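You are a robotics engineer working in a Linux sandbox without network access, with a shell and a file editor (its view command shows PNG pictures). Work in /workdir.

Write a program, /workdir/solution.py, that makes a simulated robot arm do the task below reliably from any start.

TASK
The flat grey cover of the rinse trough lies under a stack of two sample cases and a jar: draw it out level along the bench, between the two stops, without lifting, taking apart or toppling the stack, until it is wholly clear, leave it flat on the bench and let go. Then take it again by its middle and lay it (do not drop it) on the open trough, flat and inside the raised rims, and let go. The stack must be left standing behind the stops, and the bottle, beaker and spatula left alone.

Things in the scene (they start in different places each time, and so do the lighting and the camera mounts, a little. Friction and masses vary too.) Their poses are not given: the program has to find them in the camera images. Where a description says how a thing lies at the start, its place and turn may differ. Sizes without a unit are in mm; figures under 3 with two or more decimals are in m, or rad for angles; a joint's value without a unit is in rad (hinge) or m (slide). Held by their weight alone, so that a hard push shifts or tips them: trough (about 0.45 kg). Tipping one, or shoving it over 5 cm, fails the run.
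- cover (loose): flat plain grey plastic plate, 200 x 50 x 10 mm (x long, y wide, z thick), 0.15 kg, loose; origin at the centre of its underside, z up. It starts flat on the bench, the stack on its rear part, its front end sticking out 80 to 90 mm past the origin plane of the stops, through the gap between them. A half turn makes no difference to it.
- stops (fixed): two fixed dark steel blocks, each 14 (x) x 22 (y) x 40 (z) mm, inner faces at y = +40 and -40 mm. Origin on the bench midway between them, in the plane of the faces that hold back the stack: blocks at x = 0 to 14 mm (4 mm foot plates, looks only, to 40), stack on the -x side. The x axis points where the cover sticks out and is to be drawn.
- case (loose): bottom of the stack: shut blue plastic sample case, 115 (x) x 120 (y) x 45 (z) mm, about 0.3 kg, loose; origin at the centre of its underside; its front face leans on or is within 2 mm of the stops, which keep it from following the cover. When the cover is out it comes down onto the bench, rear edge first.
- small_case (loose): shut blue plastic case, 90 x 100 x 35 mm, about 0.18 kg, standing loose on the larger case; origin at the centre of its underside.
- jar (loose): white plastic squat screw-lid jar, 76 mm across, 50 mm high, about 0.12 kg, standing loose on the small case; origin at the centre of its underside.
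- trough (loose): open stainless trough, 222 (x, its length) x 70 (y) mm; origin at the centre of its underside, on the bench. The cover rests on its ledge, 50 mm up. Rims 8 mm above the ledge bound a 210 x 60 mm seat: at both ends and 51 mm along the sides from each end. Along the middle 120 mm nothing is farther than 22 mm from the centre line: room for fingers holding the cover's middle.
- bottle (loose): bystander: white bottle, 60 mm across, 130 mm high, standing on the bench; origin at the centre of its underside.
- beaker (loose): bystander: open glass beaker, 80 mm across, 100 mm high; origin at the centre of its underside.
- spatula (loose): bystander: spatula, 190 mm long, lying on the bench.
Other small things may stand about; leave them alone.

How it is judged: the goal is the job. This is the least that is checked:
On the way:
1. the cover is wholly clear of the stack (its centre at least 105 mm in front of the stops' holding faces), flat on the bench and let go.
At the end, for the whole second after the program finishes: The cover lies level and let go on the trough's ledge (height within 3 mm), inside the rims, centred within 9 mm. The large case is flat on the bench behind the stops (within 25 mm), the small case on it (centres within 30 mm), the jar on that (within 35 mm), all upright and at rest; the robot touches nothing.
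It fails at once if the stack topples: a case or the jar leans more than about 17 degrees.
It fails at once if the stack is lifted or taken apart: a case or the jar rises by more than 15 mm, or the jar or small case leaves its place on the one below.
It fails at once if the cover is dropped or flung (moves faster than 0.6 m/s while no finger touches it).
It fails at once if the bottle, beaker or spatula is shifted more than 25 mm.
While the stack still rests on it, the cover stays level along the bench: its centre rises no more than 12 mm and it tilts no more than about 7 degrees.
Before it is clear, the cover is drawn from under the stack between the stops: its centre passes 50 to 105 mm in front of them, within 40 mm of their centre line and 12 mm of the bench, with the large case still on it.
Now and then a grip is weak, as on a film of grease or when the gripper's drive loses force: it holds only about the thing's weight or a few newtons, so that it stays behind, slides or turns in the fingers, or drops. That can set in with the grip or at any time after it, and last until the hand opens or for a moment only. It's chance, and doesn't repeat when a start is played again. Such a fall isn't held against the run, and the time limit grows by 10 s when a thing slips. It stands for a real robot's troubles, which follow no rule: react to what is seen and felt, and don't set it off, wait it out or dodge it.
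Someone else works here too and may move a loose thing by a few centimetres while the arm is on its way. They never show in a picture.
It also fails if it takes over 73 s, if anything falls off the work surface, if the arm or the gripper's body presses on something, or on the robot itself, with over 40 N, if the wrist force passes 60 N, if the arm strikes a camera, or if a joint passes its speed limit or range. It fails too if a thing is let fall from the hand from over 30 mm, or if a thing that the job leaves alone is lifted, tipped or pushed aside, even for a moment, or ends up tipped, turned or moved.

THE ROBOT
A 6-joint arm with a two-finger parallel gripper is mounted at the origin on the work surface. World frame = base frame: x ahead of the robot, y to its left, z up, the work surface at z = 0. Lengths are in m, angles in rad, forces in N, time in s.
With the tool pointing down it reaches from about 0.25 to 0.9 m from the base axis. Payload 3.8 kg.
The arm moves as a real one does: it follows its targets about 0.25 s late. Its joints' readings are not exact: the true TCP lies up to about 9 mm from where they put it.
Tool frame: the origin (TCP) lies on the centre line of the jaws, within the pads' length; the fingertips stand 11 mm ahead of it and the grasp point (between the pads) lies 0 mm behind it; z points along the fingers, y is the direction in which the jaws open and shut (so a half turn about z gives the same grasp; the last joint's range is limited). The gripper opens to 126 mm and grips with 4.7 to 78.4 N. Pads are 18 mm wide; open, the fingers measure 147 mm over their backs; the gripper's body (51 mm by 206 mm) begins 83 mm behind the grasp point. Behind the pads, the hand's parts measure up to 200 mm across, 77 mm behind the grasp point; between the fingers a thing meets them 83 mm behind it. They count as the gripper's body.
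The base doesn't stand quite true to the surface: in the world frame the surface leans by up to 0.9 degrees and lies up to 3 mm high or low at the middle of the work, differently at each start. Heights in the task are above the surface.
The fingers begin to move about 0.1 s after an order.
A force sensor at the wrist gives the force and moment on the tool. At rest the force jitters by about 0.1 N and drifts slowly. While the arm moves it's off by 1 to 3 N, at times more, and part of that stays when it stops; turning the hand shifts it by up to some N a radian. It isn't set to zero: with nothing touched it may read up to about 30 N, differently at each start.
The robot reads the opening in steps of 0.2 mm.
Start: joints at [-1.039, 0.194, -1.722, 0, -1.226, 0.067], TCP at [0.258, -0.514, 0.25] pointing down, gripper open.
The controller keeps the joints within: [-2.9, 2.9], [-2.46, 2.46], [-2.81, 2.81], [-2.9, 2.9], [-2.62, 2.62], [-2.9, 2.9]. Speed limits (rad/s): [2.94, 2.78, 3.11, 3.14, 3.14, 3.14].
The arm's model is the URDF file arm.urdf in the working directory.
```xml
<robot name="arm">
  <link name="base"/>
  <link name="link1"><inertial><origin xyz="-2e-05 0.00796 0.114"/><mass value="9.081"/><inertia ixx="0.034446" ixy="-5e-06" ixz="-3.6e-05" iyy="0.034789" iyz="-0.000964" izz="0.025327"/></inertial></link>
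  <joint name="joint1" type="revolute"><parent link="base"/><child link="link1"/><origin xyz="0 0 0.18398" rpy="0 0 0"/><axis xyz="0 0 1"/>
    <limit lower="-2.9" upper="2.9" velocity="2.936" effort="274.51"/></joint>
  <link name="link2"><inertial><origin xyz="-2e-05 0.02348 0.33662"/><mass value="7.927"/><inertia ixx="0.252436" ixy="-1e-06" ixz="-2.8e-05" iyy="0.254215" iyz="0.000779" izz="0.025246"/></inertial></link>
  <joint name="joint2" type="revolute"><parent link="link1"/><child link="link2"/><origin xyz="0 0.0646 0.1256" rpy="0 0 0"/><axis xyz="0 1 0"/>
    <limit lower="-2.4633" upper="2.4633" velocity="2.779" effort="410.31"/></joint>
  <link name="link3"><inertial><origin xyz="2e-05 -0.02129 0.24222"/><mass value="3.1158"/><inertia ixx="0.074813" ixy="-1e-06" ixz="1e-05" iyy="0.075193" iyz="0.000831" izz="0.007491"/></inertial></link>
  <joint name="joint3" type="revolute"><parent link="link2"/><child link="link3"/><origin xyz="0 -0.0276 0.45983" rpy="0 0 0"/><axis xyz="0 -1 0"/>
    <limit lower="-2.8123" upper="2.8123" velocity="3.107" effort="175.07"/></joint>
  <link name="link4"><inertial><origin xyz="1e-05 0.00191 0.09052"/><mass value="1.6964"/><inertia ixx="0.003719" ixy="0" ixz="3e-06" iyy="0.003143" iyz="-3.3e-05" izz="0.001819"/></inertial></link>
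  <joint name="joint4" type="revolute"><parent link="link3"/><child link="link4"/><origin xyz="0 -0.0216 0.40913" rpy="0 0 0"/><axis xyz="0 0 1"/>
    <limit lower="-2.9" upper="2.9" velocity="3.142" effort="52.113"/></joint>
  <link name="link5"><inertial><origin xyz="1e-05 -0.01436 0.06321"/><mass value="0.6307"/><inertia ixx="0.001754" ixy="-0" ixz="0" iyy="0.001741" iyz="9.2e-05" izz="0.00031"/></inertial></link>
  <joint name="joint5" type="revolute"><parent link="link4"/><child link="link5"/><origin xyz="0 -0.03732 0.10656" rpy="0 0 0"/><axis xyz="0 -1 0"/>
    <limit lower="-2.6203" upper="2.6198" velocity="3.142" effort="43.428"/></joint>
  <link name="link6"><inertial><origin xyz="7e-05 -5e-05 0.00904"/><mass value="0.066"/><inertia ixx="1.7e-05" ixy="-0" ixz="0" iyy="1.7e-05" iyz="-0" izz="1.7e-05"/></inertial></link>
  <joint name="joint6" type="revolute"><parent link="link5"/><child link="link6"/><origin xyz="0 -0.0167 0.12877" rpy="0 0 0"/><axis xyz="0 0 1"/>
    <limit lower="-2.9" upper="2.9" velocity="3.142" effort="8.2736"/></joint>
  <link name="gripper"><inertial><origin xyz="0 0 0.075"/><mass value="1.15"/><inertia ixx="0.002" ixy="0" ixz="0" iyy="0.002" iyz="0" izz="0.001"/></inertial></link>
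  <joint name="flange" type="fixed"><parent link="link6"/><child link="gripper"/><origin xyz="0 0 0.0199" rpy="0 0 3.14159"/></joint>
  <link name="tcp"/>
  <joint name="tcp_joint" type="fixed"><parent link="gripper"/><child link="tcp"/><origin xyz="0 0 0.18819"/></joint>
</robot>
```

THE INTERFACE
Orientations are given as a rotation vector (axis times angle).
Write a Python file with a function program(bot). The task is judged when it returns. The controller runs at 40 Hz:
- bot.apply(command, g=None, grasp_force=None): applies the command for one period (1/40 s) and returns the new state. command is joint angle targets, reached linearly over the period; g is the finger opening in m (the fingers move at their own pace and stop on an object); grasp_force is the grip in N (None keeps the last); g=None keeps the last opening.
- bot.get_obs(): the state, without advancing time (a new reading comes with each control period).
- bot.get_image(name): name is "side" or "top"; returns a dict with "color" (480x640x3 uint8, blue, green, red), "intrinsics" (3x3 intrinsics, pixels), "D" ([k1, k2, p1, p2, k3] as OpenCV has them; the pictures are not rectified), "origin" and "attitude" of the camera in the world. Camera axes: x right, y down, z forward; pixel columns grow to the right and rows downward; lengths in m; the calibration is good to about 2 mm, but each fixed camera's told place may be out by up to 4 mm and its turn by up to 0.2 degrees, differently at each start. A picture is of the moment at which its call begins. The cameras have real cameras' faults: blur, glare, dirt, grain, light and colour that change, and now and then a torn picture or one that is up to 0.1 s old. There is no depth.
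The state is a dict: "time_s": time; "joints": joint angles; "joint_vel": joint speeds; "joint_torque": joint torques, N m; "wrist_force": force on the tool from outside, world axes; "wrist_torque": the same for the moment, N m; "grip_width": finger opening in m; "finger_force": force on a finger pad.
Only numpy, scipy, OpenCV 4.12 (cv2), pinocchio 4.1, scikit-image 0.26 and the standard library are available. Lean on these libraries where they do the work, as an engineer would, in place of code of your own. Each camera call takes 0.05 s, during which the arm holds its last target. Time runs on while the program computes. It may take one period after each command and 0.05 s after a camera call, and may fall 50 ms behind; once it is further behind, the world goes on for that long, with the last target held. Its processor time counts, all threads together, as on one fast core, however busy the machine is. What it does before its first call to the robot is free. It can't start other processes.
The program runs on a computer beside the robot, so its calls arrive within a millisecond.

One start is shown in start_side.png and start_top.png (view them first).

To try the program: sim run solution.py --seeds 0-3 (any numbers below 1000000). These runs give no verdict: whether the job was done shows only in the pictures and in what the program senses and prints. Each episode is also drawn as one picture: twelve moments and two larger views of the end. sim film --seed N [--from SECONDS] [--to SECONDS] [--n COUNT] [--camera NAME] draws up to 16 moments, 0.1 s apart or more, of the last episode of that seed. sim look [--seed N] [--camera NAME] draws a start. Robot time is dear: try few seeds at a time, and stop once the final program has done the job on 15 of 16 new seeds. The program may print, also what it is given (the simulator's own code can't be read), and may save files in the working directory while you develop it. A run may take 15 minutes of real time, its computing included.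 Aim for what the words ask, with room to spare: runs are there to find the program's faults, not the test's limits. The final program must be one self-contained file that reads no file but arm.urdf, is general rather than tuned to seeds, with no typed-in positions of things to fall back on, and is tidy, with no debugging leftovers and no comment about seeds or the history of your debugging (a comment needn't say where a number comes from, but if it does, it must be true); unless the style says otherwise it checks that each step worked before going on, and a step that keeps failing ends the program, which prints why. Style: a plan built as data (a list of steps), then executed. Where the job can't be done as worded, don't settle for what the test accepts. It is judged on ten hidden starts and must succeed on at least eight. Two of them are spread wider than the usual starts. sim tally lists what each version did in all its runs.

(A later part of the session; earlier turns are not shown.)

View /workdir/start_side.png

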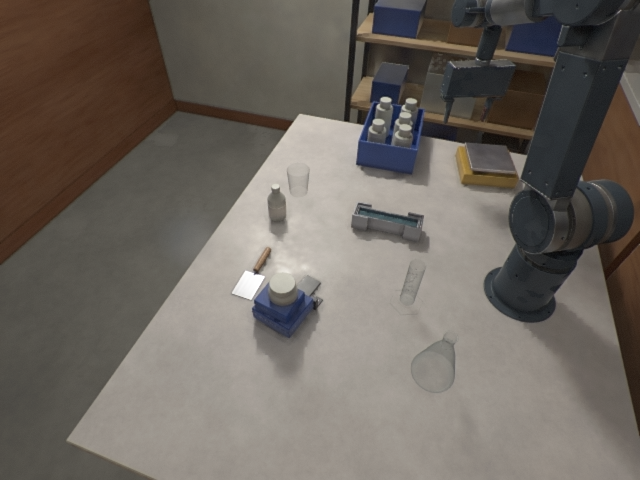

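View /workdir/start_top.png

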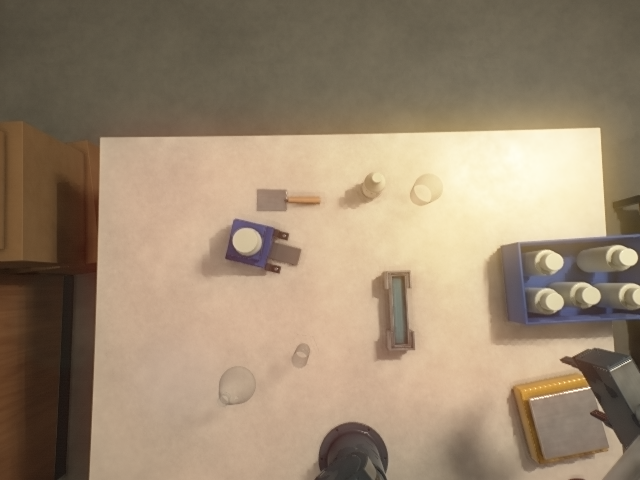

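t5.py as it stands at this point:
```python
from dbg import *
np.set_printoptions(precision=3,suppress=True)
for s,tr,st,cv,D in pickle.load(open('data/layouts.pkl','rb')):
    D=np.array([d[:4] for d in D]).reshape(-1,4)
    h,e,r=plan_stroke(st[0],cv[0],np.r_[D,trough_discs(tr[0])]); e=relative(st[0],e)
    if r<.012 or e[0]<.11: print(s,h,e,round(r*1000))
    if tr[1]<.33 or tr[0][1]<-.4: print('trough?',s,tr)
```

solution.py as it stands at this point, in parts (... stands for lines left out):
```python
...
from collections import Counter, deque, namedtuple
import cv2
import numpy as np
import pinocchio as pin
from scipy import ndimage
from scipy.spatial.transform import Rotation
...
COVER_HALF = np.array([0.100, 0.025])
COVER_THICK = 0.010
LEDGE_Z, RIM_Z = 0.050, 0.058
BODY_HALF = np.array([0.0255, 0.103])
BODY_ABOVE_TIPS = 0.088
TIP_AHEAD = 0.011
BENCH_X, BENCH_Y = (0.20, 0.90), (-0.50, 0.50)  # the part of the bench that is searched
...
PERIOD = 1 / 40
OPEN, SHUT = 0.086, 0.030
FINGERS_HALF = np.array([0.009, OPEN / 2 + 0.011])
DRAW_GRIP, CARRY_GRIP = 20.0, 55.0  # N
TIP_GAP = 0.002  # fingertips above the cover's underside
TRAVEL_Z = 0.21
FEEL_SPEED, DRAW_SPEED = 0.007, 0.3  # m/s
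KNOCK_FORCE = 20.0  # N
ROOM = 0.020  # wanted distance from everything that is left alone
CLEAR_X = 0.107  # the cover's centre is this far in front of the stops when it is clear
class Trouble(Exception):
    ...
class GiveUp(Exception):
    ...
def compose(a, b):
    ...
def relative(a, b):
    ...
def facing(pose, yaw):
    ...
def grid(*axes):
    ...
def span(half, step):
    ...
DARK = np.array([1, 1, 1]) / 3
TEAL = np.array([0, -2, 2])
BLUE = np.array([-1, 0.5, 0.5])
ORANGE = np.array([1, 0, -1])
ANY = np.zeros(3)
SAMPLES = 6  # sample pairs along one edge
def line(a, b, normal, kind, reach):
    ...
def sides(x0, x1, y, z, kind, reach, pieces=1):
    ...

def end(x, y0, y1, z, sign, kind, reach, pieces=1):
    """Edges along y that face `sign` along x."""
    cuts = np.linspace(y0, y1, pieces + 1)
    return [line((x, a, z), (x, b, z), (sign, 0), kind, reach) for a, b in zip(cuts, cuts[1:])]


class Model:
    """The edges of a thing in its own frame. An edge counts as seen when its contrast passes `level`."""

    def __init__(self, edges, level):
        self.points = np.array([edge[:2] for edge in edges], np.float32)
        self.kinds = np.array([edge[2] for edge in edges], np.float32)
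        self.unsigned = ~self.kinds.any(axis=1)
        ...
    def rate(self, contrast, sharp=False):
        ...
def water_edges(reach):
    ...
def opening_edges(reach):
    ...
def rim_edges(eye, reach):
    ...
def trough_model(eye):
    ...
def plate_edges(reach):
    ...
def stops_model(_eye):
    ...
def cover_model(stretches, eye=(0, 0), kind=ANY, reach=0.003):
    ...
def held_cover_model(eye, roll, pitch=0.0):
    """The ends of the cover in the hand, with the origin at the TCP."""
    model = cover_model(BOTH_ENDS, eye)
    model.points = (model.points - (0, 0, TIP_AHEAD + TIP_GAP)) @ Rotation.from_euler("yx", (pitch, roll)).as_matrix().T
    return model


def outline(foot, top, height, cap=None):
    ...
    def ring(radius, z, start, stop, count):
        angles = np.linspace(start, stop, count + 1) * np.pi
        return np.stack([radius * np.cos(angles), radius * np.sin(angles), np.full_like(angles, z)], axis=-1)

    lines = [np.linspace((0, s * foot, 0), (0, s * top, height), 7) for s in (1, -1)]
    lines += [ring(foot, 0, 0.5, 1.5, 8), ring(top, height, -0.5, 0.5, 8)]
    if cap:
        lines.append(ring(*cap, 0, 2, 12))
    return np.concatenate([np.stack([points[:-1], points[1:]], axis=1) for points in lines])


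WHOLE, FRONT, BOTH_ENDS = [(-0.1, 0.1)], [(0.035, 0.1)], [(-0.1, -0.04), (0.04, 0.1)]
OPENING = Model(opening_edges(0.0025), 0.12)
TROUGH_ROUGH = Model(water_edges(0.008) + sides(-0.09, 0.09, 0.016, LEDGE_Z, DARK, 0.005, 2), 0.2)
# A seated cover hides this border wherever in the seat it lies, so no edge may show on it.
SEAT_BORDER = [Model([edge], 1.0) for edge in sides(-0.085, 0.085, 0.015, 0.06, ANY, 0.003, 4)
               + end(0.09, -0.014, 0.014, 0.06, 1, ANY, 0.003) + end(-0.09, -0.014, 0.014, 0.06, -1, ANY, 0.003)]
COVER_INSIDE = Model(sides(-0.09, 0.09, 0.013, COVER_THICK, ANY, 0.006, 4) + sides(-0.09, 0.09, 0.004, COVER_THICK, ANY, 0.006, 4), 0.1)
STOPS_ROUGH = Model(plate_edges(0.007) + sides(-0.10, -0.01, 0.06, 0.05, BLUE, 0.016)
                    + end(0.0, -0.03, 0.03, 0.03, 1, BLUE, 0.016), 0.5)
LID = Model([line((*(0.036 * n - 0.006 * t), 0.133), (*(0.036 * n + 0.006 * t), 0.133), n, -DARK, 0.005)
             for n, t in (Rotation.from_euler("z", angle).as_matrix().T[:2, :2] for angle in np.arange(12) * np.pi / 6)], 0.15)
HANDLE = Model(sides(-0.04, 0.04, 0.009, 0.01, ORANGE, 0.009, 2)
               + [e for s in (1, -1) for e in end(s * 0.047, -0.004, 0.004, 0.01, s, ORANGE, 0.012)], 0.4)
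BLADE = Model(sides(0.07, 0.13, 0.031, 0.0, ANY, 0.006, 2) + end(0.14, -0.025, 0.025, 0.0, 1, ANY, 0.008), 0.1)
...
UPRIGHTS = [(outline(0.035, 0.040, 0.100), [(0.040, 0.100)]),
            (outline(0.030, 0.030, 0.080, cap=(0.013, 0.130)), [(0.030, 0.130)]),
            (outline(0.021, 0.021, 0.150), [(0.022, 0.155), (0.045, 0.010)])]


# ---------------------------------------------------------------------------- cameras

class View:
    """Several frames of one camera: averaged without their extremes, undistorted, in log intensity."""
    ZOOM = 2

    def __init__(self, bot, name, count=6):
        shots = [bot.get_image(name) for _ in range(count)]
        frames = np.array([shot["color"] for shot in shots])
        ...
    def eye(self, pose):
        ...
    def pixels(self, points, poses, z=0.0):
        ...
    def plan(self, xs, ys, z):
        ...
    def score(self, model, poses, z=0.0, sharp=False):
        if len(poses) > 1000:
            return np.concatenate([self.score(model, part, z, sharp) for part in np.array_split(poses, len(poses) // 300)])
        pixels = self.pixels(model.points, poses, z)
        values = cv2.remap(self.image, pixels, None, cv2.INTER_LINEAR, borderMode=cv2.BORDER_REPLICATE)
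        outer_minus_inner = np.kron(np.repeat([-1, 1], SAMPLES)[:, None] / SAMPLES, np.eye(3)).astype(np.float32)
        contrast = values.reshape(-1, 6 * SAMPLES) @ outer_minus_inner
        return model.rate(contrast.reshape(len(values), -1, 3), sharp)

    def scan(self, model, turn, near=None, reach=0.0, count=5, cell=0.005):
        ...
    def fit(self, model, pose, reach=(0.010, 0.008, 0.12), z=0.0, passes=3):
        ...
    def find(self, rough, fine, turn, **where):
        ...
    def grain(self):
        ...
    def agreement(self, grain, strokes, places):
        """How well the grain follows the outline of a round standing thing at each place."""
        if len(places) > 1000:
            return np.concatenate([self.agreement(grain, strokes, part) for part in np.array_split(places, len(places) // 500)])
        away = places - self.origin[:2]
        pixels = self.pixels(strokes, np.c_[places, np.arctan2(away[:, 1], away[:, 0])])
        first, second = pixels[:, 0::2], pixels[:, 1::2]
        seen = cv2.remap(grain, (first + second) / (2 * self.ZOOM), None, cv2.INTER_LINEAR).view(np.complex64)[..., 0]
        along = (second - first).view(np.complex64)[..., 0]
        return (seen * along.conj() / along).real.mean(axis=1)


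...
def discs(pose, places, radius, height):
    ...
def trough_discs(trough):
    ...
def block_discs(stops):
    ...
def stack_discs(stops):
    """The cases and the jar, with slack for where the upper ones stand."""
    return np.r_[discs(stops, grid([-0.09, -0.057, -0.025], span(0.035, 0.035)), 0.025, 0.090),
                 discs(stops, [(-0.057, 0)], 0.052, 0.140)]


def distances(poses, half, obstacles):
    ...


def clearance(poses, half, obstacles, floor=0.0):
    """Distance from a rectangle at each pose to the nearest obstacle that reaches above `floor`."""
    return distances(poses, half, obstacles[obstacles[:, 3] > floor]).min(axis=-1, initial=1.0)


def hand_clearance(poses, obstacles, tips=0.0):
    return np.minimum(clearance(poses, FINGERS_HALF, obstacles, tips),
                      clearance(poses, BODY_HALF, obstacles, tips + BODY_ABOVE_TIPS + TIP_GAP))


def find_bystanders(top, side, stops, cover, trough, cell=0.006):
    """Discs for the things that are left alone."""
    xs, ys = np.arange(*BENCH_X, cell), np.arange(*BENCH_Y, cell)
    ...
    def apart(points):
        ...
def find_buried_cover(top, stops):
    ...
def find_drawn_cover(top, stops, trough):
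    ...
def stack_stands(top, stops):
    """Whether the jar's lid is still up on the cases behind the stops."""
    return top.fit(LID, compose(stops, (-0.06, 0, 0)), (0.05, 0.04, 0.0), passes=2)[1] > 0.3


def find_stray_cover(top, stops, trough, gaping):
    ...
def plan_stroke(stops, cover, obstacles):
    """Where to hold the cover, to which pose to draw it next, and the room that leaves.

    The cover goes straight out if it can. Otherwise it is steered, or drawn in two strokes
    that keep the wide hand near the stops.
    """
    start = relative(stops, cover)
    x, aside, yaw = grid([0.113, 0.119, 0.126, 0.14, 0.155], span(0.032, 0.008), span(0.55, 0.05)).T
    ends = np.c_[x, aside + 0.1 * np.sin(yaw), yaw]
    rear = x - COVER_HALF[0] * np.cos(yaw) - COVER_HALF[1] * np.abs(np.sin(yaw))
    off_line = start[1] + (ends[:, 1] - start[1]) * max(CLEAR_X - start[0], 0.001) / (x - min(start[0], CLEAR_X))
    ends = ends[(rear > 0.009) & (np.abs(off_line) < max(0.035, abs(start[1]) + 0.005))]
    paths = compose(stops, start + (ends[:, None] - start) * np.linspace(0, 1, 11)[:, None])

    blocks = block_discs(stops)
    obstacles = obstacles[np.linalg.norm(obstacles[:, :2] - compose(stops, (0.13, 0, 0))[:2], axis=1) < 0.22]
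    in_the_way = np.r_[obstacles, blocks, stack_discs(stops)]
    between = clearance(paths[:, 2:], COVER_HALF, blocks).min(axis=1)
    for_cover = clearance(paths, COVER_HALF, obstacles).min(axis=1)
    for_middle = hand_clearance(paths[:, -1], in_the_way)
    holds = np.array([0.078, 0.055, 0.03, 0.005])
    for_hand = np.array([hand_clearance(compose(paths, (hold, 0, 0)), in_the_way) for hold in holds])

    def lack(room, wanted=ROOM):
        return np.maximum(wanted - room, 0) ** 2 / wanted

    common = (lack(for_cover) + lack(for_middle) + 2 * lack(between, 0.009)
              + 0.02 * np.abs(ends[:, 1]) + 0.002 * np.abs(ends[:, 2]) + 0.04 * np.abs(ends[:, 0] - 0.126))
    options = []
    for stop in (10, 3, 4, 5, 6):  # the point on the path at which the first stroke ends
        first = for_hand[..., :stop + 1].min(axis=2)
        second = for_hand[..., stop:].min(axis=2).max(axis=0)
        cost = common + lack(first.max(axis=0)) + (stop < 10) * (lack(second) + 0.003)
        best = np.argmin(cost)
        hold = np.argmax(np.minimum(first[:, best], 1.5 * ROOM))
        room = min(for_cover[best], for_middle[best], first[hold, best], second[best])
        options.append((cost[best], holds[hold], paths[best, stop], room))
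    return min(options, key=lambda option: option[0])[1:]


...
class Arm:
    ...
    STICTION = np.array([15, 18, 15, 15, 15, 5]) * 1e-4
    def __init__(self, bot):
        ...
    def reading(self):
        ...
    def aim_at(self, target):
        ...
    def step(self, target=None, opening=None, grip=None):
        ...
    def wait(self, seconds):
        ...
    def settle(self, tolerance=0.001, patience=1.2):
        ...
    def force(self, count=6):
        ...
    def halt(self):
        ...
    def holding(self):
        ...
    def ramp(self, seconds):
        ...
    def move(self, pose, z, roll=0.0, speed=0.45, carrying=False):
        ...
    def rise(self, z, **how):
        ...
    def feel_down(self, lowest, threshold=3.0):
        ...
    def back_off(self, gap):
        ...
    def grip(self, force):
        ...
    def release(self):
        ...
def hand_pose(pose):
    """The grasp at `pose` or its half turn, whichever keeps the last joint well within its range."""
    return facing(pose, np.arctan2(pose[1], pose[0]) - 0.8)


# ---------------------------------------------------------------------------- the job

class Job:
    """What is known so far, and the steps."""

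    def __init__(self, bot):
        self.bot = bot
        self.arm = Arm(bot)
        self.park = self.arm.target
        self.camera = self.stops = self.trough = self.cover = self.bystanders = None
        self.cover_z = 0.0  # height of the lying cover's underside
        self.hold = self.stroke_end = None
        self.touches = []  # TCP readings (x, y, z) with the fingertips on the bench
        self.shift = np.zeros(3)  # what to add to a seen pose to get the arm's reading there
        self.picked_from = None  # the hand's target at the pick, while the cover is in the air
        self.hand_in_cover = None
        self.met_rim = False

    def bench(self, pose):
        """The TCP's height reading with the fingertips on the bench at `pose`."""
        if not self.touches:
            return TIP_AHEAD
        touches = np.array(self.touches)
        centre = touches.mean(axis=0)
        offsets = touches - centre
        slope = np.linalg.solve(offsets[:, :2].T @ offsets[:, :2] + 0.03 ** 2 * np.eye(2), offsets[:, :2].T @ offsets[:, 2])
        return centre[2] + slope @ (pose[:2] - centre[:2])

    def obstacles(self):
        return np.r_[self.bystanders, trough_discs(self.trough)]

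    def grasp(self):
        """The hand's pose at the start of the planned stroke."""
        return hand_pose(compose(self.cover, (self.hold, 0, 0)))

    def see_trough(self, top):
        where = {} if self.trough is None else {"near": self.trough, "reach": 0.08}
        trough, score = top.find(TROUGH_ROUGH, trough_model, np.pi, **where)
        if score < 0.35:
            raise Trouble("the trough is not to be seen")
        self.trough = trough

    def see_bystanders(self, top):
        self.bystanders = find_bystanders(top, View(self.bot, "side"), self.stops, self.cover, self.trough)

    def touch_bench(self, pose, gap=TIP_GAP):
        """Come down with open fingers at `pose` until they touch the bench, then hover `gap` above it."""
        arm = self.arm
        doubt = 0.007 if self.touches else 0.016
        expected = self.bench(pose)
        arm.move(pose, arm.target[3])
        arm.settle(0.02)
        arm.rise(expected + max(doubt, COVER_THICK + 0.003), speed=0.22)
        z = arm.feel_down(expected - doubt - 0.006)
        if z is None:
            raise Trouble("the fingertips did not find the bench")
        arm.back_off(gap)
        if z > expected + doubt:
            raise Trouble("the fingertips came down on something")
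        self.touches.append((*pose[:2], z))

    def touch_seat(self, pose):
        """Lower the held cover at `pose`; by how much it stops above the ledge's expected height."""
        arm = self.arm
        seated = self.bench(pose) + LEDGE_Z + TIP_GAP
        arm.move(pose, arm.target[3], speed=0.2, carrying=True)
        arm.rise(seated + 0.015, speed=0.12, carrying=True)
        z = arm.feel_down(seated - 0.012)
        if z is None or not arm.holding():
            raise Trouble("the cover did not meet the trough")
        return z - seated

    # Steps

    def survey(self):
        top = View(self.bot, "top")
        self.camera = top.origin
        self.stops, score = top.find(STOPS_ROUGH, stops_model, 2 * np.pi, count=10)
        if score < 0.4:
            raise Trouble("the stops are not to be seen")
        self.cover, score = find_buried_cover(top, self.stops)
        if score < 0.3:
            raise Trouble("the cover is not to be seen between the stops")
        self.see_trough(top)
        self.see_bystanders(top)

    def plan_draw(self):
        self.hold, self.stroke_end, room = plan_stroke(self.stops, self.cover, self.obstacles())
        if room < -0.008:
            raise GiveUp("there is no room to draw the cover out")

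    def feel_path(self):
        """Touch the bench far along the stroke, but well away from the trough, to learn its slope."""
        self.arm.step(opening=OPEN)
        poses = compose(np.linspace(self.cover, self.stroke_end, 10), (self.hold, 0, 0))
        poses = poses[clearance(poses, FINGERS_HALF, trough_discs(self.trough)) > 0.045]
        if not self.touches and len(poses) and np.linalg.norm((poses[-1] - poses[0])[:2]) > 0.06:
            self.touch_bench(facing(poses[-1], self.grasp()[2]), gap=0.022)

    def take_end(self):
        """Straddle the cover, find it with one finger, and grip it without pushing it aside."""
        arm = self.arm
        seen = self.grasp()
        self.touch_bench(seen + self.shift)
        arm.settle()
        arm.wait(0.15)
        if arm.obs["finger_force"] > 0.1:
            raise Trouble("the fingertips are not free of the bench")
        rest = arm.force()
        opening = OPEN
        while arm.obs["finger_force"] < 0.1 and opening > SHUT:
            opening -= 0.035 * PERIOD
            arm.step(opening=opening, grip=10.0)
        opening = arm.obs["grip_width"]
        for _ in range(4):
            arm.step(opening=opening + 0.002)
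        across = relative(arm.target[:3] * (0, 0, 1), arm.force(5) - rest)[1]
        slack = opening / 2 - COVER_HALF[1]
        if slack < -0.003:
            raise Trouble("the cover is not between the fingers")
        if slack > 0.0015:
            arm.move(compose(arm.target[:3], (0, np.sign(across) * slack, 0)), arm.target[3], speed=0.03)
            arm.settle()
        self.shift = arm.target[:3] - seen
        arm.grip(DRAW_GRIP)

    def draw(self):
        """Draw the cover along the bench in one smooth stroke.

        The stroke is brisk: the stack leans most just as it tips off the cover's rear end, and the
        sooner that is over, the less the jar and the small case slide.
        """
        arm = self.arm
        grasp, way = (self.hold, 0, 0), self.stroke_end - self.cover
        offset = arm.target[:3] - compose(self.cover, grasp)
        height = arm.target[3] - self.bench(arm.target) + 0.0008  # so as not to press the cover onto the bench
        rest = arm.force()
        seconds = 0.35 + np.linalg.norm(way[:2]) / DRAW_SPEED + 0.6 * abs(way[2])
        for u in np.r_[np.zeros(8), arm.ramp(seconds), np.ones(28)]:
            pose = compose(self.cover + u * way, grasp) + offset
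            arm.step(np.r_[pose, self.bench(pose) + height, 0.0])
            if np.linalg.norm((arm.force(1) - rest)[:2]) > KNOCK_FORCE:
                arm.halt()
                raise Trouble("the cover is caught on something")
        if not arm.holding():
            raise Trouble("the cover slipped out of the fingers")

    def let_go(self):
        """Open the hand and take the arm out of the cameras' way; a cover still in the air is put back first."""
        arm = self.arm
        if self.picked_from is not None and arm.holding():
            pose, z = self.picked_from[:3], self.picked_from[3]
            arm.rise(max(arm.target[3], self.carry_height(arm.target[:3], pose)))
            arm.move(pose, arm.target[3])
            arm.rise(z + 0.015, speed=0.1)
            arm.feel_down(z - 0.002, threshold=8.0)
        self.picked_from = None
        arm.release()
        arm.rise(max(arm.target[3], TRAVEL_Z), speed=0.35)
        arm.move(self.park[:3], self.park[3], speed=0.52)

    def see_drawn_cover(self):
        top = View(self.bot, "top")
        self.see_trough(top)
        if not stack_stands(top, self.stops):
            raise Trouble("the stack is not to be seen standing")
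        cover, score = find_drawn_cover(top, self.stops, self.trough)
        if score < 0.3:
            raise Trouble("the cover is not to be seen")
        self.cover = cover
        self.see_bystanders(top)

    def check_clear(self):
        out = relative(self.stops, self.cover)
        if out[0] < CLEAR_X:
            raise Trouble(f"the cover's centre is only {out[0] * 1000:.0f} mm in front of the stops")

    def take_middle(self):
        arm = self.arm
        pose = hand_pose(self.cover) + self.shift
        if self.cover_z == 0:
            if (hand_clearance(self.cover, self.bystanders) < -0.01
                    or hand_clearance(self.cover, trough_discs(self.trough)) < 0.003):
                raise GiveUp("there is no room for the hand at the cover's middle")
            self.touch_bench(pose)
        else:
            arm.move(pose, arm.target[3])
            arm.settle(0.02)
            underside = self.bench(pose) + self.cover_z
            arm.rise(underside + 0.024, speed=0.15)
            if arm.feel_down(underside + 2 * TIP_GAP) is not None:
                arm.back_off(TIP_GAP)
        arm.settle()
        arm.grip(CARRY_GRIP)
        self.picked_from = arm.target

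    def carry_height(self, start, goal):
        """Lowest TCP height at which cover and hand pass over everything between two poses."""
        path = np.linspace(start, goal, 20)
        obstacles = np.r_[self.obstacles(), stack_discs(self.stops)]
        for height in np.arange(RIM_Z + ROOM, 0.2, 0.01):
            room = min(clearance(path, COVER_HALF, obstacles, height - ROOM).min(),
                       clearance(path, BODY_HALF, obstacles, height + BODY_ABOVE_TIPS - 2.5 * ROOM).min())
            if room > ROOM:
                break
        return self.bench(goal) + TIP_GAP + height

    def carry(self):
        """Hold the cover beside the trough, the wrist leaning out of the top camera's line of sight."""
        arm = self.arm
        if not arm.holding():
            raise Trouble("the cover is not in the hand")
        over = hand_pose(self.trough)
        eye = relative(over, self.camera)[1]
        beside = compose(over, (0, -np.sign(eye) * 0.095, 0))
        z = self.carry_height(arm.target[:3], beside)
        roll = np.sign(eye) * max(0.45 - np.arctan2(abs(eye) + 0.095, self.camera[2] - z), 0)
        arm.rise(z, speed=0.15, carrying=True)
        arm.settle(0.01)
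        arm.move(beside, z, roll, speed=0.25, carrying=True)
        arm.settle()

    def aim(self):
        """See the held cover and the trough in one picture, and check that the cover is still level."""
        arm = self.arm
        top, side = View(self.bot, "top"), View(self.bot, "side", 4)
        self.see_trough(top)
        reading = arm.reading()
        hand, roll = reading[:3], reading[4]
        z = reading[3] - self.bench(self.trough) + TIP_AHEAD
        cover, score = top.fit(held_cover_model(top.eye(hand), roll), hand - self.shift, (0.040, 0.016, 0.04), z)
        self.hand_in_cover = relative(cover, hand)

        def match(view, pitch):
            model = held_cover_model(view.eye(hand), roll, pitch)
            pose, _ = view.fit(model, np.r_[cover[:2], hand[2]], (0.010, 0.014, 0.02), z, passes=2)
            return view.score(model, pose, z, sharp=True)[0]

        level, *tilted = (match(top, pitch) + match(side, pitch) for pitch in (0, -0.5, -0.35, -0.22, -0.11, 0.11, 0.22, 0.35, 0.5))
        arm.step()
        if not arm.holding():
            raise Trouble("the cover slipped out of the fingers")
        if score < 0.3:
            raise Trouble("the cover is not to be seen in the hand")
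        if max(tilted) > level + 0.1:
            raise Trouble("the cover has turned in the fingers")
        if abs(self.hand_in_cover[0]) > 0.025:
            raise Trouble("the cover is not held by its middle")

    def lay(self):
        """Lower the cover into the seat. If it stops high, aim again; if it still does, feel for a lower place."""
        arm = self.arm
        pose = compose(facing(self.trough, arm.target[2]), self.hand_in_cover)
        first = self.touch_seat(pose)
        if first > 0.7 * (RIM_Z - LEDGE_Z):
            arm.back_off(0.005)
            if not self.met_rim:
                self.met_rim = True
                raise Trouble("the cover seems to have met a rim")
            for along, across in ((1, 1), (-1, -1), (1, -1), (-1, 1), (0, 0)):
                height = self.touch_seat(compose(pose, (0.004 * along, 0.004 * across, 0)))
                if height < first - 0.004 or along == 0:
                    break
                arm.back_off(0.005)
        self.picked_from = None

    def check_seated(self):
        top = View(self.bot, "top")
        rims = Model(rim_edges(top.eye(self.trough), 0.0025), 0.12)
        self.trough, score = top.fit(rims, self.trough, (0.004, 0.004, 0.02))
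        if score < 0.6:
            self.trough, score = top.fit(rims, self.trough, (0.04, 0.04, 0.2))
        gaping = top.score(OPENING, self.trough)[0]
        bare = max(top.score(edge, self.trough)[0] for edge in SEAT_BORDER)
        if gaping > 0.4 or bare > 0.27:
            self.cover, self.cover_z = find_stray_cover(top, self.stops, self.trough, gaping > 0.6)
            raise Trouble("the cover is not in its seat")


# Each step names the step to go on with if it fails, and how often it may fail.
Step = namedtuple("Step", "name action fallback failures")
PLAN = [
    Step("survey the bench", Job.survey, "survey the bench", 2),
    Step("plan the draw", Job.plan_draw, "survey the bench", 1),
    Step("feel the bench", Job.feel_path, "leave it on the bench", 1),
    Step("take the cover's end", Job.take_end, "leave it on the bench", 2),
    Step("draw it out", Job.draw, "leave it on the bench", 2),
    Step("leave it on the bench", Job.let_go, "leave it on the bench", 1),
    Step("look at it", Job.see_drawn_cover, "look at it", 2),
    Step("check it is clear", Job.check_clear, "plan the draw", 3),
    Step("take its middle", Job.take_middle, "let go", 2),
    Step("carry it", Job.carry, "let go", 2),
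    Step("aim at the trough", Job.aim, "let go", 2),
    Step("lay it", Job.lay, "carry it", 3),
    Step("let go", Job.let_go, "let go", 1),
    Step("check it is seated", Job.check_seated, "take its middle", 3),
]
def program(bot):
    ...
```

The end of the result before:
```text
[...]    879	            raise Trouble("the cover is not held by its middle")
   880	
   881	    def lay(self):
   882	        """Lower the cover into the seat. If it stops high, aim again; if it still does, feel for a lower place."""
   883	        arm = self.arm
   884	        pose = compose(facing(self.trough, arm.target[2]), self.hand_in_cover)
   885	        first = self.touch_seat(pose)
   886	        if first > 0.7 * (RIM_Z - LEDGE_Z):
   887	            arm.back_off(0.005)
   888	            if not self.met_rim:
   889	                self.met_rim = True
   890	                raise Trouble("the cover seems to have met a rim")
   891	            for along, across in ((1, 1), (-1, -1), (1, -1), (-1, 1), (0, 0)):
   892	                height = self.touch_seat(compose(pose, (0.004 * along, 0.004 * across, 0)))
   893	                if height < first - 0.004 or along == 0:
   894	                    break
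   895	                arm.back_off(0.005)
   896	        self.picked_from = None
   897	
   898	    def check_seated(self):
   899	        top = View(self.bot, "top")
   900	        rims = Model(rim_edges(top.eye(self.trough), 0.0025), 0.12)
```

```bash
cd /workdir; python3 - <<'E'
s=open('solution.py').read()
def rep(a,b):
    global s
    assert a in s,a
    s=s.replace(a,b)
def between(a,b,new):
    global s
    i=s.index(a); j=s.index(b,i); s=s[:i]+new+s[j:]
between("COVER_INSIDE =","STOPS_ROUGH =","COVER_INSIDE = Model([e for y in (0.004, 0.013) for e in sides(-0.09, 0.09, y, COVER_THICK, ANY, 0.006, 4)], 0.1)\n")
between("LID = ","HANDLE = ","LID = Model(circle_edges(0.036, 0.133, -DARK, 0.005), 0.15)\n")
rep("class Model:",'''def circle_edges(radius, z, kind, reach, pieces=12):
    edges = []
    for angle in np.arange(pieces) * 2 * np.pi / pieces:
        a, b = compose((0, 0, angle), [(radius, -radius / 6, 0), (radius, radius / 6, 0)])
        edges.append(line((*a[:2], z), (*b[:2], z), (np.cos(angle), np.sin(angle)), kind, reach))
    return edges


class Model:''')
rep('''    model.points = (model.points - (0, 0, TIP_AHEAD + TIP_GAP)) @ Rotation.from_euler("yx", (pitch, roll)).as_matrix().T
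''','''    turn = Rotation.from_euler("yx", (pitch, roll)).as_matrix()
    model.points = (model.points - (0, 0, TIP_AHEAD + TIP_GAP)) @ turn.T
''')
rep('''            return np.concatenate([self.score(model, part, z, sharp) for part in np.array_split(poses, len(poses) // 300)])''','''            return np.concatenate([self.score(model, part, z, sharp) for part in batches(poses)])''')
rep('''for part in np.array_split(places, len(places) // 500)])''','''for part in batches(places)])''')
rep("len(poses) > 1000","len(poses) > BATCH"); rep("len(places) > 1000","len(places) > BATCH")
rep('''class View:''','''BATCH = 500  # poses scored at once, which keeps the arrays small


def batches(items):
    return [items[i:i + BATCH] for i in range(0, len(items), BATCH)]


class View:''')
rep('''        offsets = touches - centre
        slope = np.linalg.solve(offsets[:, :2].T @ offsets[:, :2] + 0.03 ** 2 * np.eye(2), offsets[:, :2].T @ offsets[:, 2])
''','''        places, heights = touches[:, :2] - centre[:2], touches[:, 2] - centre[2]
        slope = np.linalg.solve(places.T @ places + 0.03 ** 2 * np.eye(2), places.T @ heights)  # level where unknown
''')
rep('''        level, *tilted = (match(top, pitch) + match(side, pitch) for pitch in (0, -0.5, -0.35, -0.22, -0.11, 0.11, 0.22, 0.35, 0.5))
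''','''        pitches = (0, -0.5, -0.35, -0.22, -0.11, 0.11, 0.22, 0.35, 0.5)
        level, *tilted = (match(top, pitch) + match(side, pitch) for pitch in pitches)
''')
rep("0.025, 0.090),","0.025, 0.095),"); rep("0.052, 0.140)","0.060, 0.140)")
rep("[0.078, 0.055, 0.03, 0.005]","[0.078, 0.066, 0.05, 0.03, 0.005]")
rep("(-0.06, 0, 0)), (0.05, 0.04, 0.0), passes=2)[1] > 0.3","(-0.075, 0, 0)), (0.05, 0.04, 0.0), passes=2)[1] > 0.35")
rep("seated + 0.015","seated + 0.017")
rep('''def hand_clearance(poses, obstacles, tips=0.0):
    return np.minimum(clearance(poses, FINGERS_HALF, obstacles, tips),
                      clearance(poses, BODY_HALF, obstacles, tips + BODY_ABOVE_TIPS + TIP_GAP))''','''def hand_clearance(poses, obstacles):
    """Room for the open hand with its fingertips just above the bench."""
    return np.minimum(clearance(poses, FINGERS_HALF, obstacles),
                      clearance(poses, BODY_HALF, obstacles, BODY_ABOVE_TIPS + TIP_GAP))''')
rep('Job.plan_draw, "survey the bench", 1)','Job.plan_draw, "plan the draw", 0)')
rep('''            raise Trouble("the cover is not in its seat")
''','''            raise Trouble("the cover is not in its seat")
        if not stack_stands(top, self.stops):
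            raise GiveUp("the cover is seated, but the stack is not to be seen standing")
''')
rep('''        self.picked_from = None

    def check_seated''','''        self.picked_from = None
        print(f"         the cover came to rest {height * 1000:+.1f} mm from the ledge's expected height")

    def check_seated''')
rep("        first = self.touch_seat(pose)\n","        height = first = self.touch_seat(pose)\n")
rep('''        if room < -0.008:''','''        print(f"         the next stroke leaves {room * 1000:.0f} mm of room")
        if room < -0.008:''')
rep('''        beside = compose(over, (0, -np.sign(eye) * 0.095, 0))''','''        beside = compose(over, (0, -np.sign(eye) * BESIDE, 0))''')
rep("max(0.45 - np.arctan2(abs(eye) + 0.095,","max(SIGHT_ANGLE - np.arctan2(abs(eye) + BESIDE,")
rep("CLEAR_X = ","BESIDE = 0.095  # the held cover is looked at this far from the trough\nSIGHT_ANGLE = 0.45  # rad between the hand's axis and the line of sight, for the wrist not to hide the cover\nCLEAR_X = ")
open('solution.py','w').write(s)
E
awk 'length>120{print FILENAME": "FNR": "length}' solution.py; python3 t5.py | grep -v trough; sed -n '/^class Arm/,/def grip/p;/def check_seated/,$p' solution.py; sim run solution.py --seeds 500-503 | grep -v ': done'
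```

```text
15 0.078 [ 0.025 -0.011 -0.135] 17
31 0.078 [0.04  0.001 0.053] 0
37 0.078 [ 0.056 -0.005 -0.06 ] 19
42 0.078 [ 0.051 -0.004 -0.081] 19
44 0.066 [ 0.037 -0.007  0.004] 4
49 0.078 [ 0.044 -0.002  0.031] 21
60 0.066 [0.054 0.002 0.056] 20
63 0.066 [ 0.049 -0.008 -0.043] 17
67 0.066 [0.027 0.    0.058] 3
80 0.078 [0.053 0.015 0.23 ] 18
82 0.066 [0.049 0.014 0.174] 14
101 0.05 [ 0.14 -0.04 -0.5 ] 6
106 0.066 [ 0.029 -0.004  0.016] -1
class Arm:
    """Cartesian moves of a hand that points down. A target is (x, y, yaw, z, roll) of the TCP."""
    # A joint that reverses sticks until its servo has summed enough error (rad s); most of it is fed forward.
    STICTION = np.array([15, 18, 15, 15, 15, 5]) * 1e-4

    def __init__(self, bot):
        self.bot = bot
        self.model = pin.buildModelFromUrdf("arm.urdf")
        self.data = self.model.createData()
        self.tcp = self.model.getFrameId("tcp")
        self.obs = bot.get_obs()
        self.joints = np.array(self.obs["joints"])
        self.target = self.reading()
        self.wound = self.STICTION / 2
        self.forces = deque([self.obs["wrist_force"]], maxlen=6)
        self.unloaded = self.force()[2]

    def reading(self):
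        """The target that the joints' readings amount to."""
        joints = np.asarray(self.obs["joints"])
        pin.framesForwardKinematics(self.model, self.data, joints)
        frame = self.data.oMf[self.tcp]
        roll, _, yaw = pin.rpy.matrixToRpy(frame.rotation @ np.diag([1.0, -1.0, -1.0]))
        return np.r_[facing((*frame.translation[:2], yaw), joints[0] - joints[5]), frame.translation[2], roll]

    def aim_at(self, target):
        """Make `target` the place to which the next periods lead."""
        x, y, yaw, z, roll = target
        goal = pin.SE3(pin.rpy.rpyToMatrix(np.pi + roll, 0, yaw), np.array([x, y, z]))
        joints = self.joints
        for _ in range(10):
            pin.framesForwardKinematics(self.model, self.data, joints)
            error = pin.log6(self.data.oMf[self.tcp].actInv(goal)).vector
            if np.linalg.norm(error) < 1e-6:
                break
            joints = joints + np.linalg.solve(pin.computeFrameJacobian(self.model, self.data, joints, self.tcp), error)
        limits = self.model.upperPositionLimit - 0.02
        if np.abs(joints - self.joints).max() > 0.08 or (np.abs(joints) > limits).any():
            raise Trouble("the arm cannot reach there")
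        self.joints, self.target = joints, np.array(target)

    def step(self, target=None, opening=None, grip=None):
        if target is not None:
            self.aim_at(target)
        error = self.joints - self.obs["joints"]
        lacking = np.where(error > 0, self.STICTION, 0) - self.wound
        kick = np.clip(lacking / PERIOD, -0.012, 0.012) * (np.abs(error) > 0.0005)
        self.wound = np.clip(self.wound + (error + kick) * PERIOD, 0, self.STICTION)
        self.obs = self.bot.apply(self.joints + kick, opening, grip)
        self.forces.append(self.obs["wrist_force"])

    def wait(self, seconds):
        for _ in range(round(seconds / PERIOD)):
            self.step()

    def settle(self, tolerance=0.001, patience=1.2):
        for _ in range(round(patience / PERIOD)):
            if np.abs(self.joints - self.obs["joints"]).max() < tolerance:
                break
            self.step()

    def force(self, count=6):
        return np.mean(list(self.forces)[-count:], axis=0)

    def halt(self):
        """Make the place where the hand is its target."""
        here = self.reading()
        self.joints, self.target = np.array(self.obs["joints"]), here

    def holding(self):
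        return abs(self.obs["grip_width"] - 2 * COVER_HALF[1]) < 0.005

    def ramp(self, seconds):
        """Progress from 0 to 1 at each period, with least jerk."""
        u = np.linspace(0, 1, round(seconds / PERIOD) + 1)[1:]
        return u ** 3 * (10 - 15 * u + 6 * u * u)

    def move(self, pose, z, roll=0.0, speed=0.45, carrying=False):
        """Straight move; `speed` is the mean speed of a long one."""
        start, rest = self.target, self.force()
        way = np.array([*pose, z, roll]) - start
        length = np.linalg.norm(way[[0, 1, 3]])
        swing = np.arctan2(pose[1], pose[0]) - np.arctan2(start[1], start[0])
        seconds = 0.35 + max(length / speed, abs(swing - way[2]) / 1.3, abs(way[4]) / 0.4)
        for u in self.ramp(seconds):
            self.step(start + u * way)
            if np.linalg.norm(self.force(2) - rest) > KNOCK_FORCE and z <= start[3]:
                self.halt()
                raise Trouble("the hand met something")
            if carrying and not self.holding():
                self.halt()
                raise Trouble("the cover slipped out of the fingers")

    def rise(self, z, **how):
        self.move(self.target[:3], z, **how)

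    def feel_down(self, lowest, threshold=3.0):
        """Lower slowly until something is touched; the height of the touch, or None."""
        self.settle(0.004)
        self.unloaded = self.force()[2]
        while self.target[3] > lowest:
            self.step(self.target - (0, 0, 0, FEEL_SPEED * PERIOD, 0))
            if self.force(1)[2] - self.unloaded > threshold:
                z = self.reading()[3]
                self.aim_at(np.r_[self.target[:3], z, 0.0])
                return z
        return None

    def back_off(self, gap):
        """Come free of what was touched and hover `gap` above it; in contact the servos need a firm lift."""
        touched = self.target
        for lift in np.linspace(0.008, 0.032, 20):
            self.step(touched + (0, 0, 0, lift, 0))
            if self.force(1)[2] - self.unloaded < 2.0:
                break
        self.step(touched + (0, 0, 0, gap, 0))
        self.wait(0.25)

    def grip(self, force):
    def check_seated(self):
        top = View(self.bot, "top")
        rims = Model(rim_edges(top.eye(self.trough), 0.0025), 0.12)
        self.trough, score = top.fit(rims, self.trough, (0.004, 0.004, 0.02))
        if score < 0.6:
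            self.trough, score = top.fit(rims, self.trough, (0.04, 0.04, 0.2))
        gaping = top.score(OPENING, self.trough)[0]
        bare = max(top.score(edge, self.trough)[0] for edge in SEAT_BORDER)
        if gaping > 0.4 or bare > 0.27:
            self.cover, self.cover_z = find_stray_cover(top, self.stops, self.trough, gaping > 0.6)
            raise Trouble("the cover is not in its seat")
        if not stack_stands(top, self.stops):
            raise GiveUp("the cover is seated, but the stack is not to be seen standing")


# Each step names the step to go on with if it fails, and how often it may fail.
Step = namedtuple("Step", "name action fallback failures")
PLAN = [
    Step("survey the bench", Job.survey, "survey the bench", 2),
    Step("plan the draw", Job.plan_draw, "plan the draw", 0),
    Step("feel the bench", Job.feel_path, "leave it on the bench", 1),
    Step("take the cover's end", Job.take_end, "leave it on the bench", 2),
    Step("draw it out", Job.draw, "leave it on the bench", 2),
    Step("leave it on the bench", Job.let_go, "leave it on the bench", 1),
    Step("look at it", Job.see_drawn_cover, "look at it", 2),
    Step("check it is clear", Job.check_clear, "plan the draw", 3),
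    Step("take its middle", Job.take_middle, "let go", 2),
    Step("carry it", Job.carry, "let go", 2),
    Step("aim at the trough", Job.aim, "let go", 2),
    Step("lay it", Job.lay, "carry it", 3),
    Step("let go", Job.let_go, "let go", 1),
    Step("check it is seated", Job.check_seated, "take its middle", 3),
]


def program(bot):
    job = Job(bot)
    names = [step.name for step in PLAN]
    failures = Counter()
    index = 0
    while index < len(PLAN):
        step = PLAN[index]
        try:
            step.action(job)
            print(f"{bot.get_obs()['time_s']:5.1f} s  {step.name}: done")
            index += 1
        except Trouble as trouble:
            print(f"{bot.get_obs()['time_s']:5.1f} s  {step.name}: {trouble}")
            failures[step.name] += 1
            if failures[step.name] > step.failures:
                print(f"Giving up: '{step.name}' keeps failing.")
                return
            index = names.index(step.fallback)
        except GiveUp as reason:
            print(f"Giving up at '{step.name}': {reason}.")
            return
    print("The cover is on the trough.")
seed 500: ran (41.09 s, 3.62 s of it while the program computed)
  peaks (forces smoothed over 0.04 s; joint_speed as a share of its limit): {'wrist_N': 18.09, 'joint_speed': 0.69}; upsets: ['trough was moved 22 mm at 30.6 s']
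  printed:
             the next stroke leaves 35 mm of room
             the cover came to rest +2.4 mm from the ledge's expected height
    The cover is on the trough.
seed 501: ran (26.52 s, 3.29 s of it while the program computed)
  peaks (forces smoothed over 0.04 s; joint_speed as a share of its limit): {'wrist_N': 11.14, 'joint_speed': 0.57}
  printed:
             the next stroke leaves -1 mm of room
     21.3 s  take its middle: the fingertips came down on something
    Giving up at 'check it is seated': the cover is not to be found lying flat.
seed 502: ran (43.12 s, 3.39 s of it while the program computed)
  peaks (forces smoothed over 0.04 s; joint_speed as a share of its limit): {'wrist_N': 14.07, 'joint_speed': 0.69}
  printed:
             the next stroke leaves 35 mm of room
             the cover came to rest +0.5 mm from the ledge's expected height
    The cover is on the trough.
seed 503: ran (42.98 s, 3.06 s of it while the program computed)
  peaks (forces smoothed over 0.04 s; joint_speed as a share of its limit): {'wrist_N': 14.8, 'joint_speed': 0.63}
  printed:
             the next stroke leaves 23 mm of room
             the cover came to rest +3.3 mm from the ledge's expected height
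    The cover is on the trough.
seed 500 drawn, picture: /workdir/pics/film_50_500.png
seed 501 drawn, picture: /workdir/pics/film_50_501.png
seed 502 drawn, picture: /workdir/pics/film_50_502.png
seed 503 drawn, picture: /workdir/pics/film_50_503.png
4 run
```

View /workdir/pics/film_50_501.png

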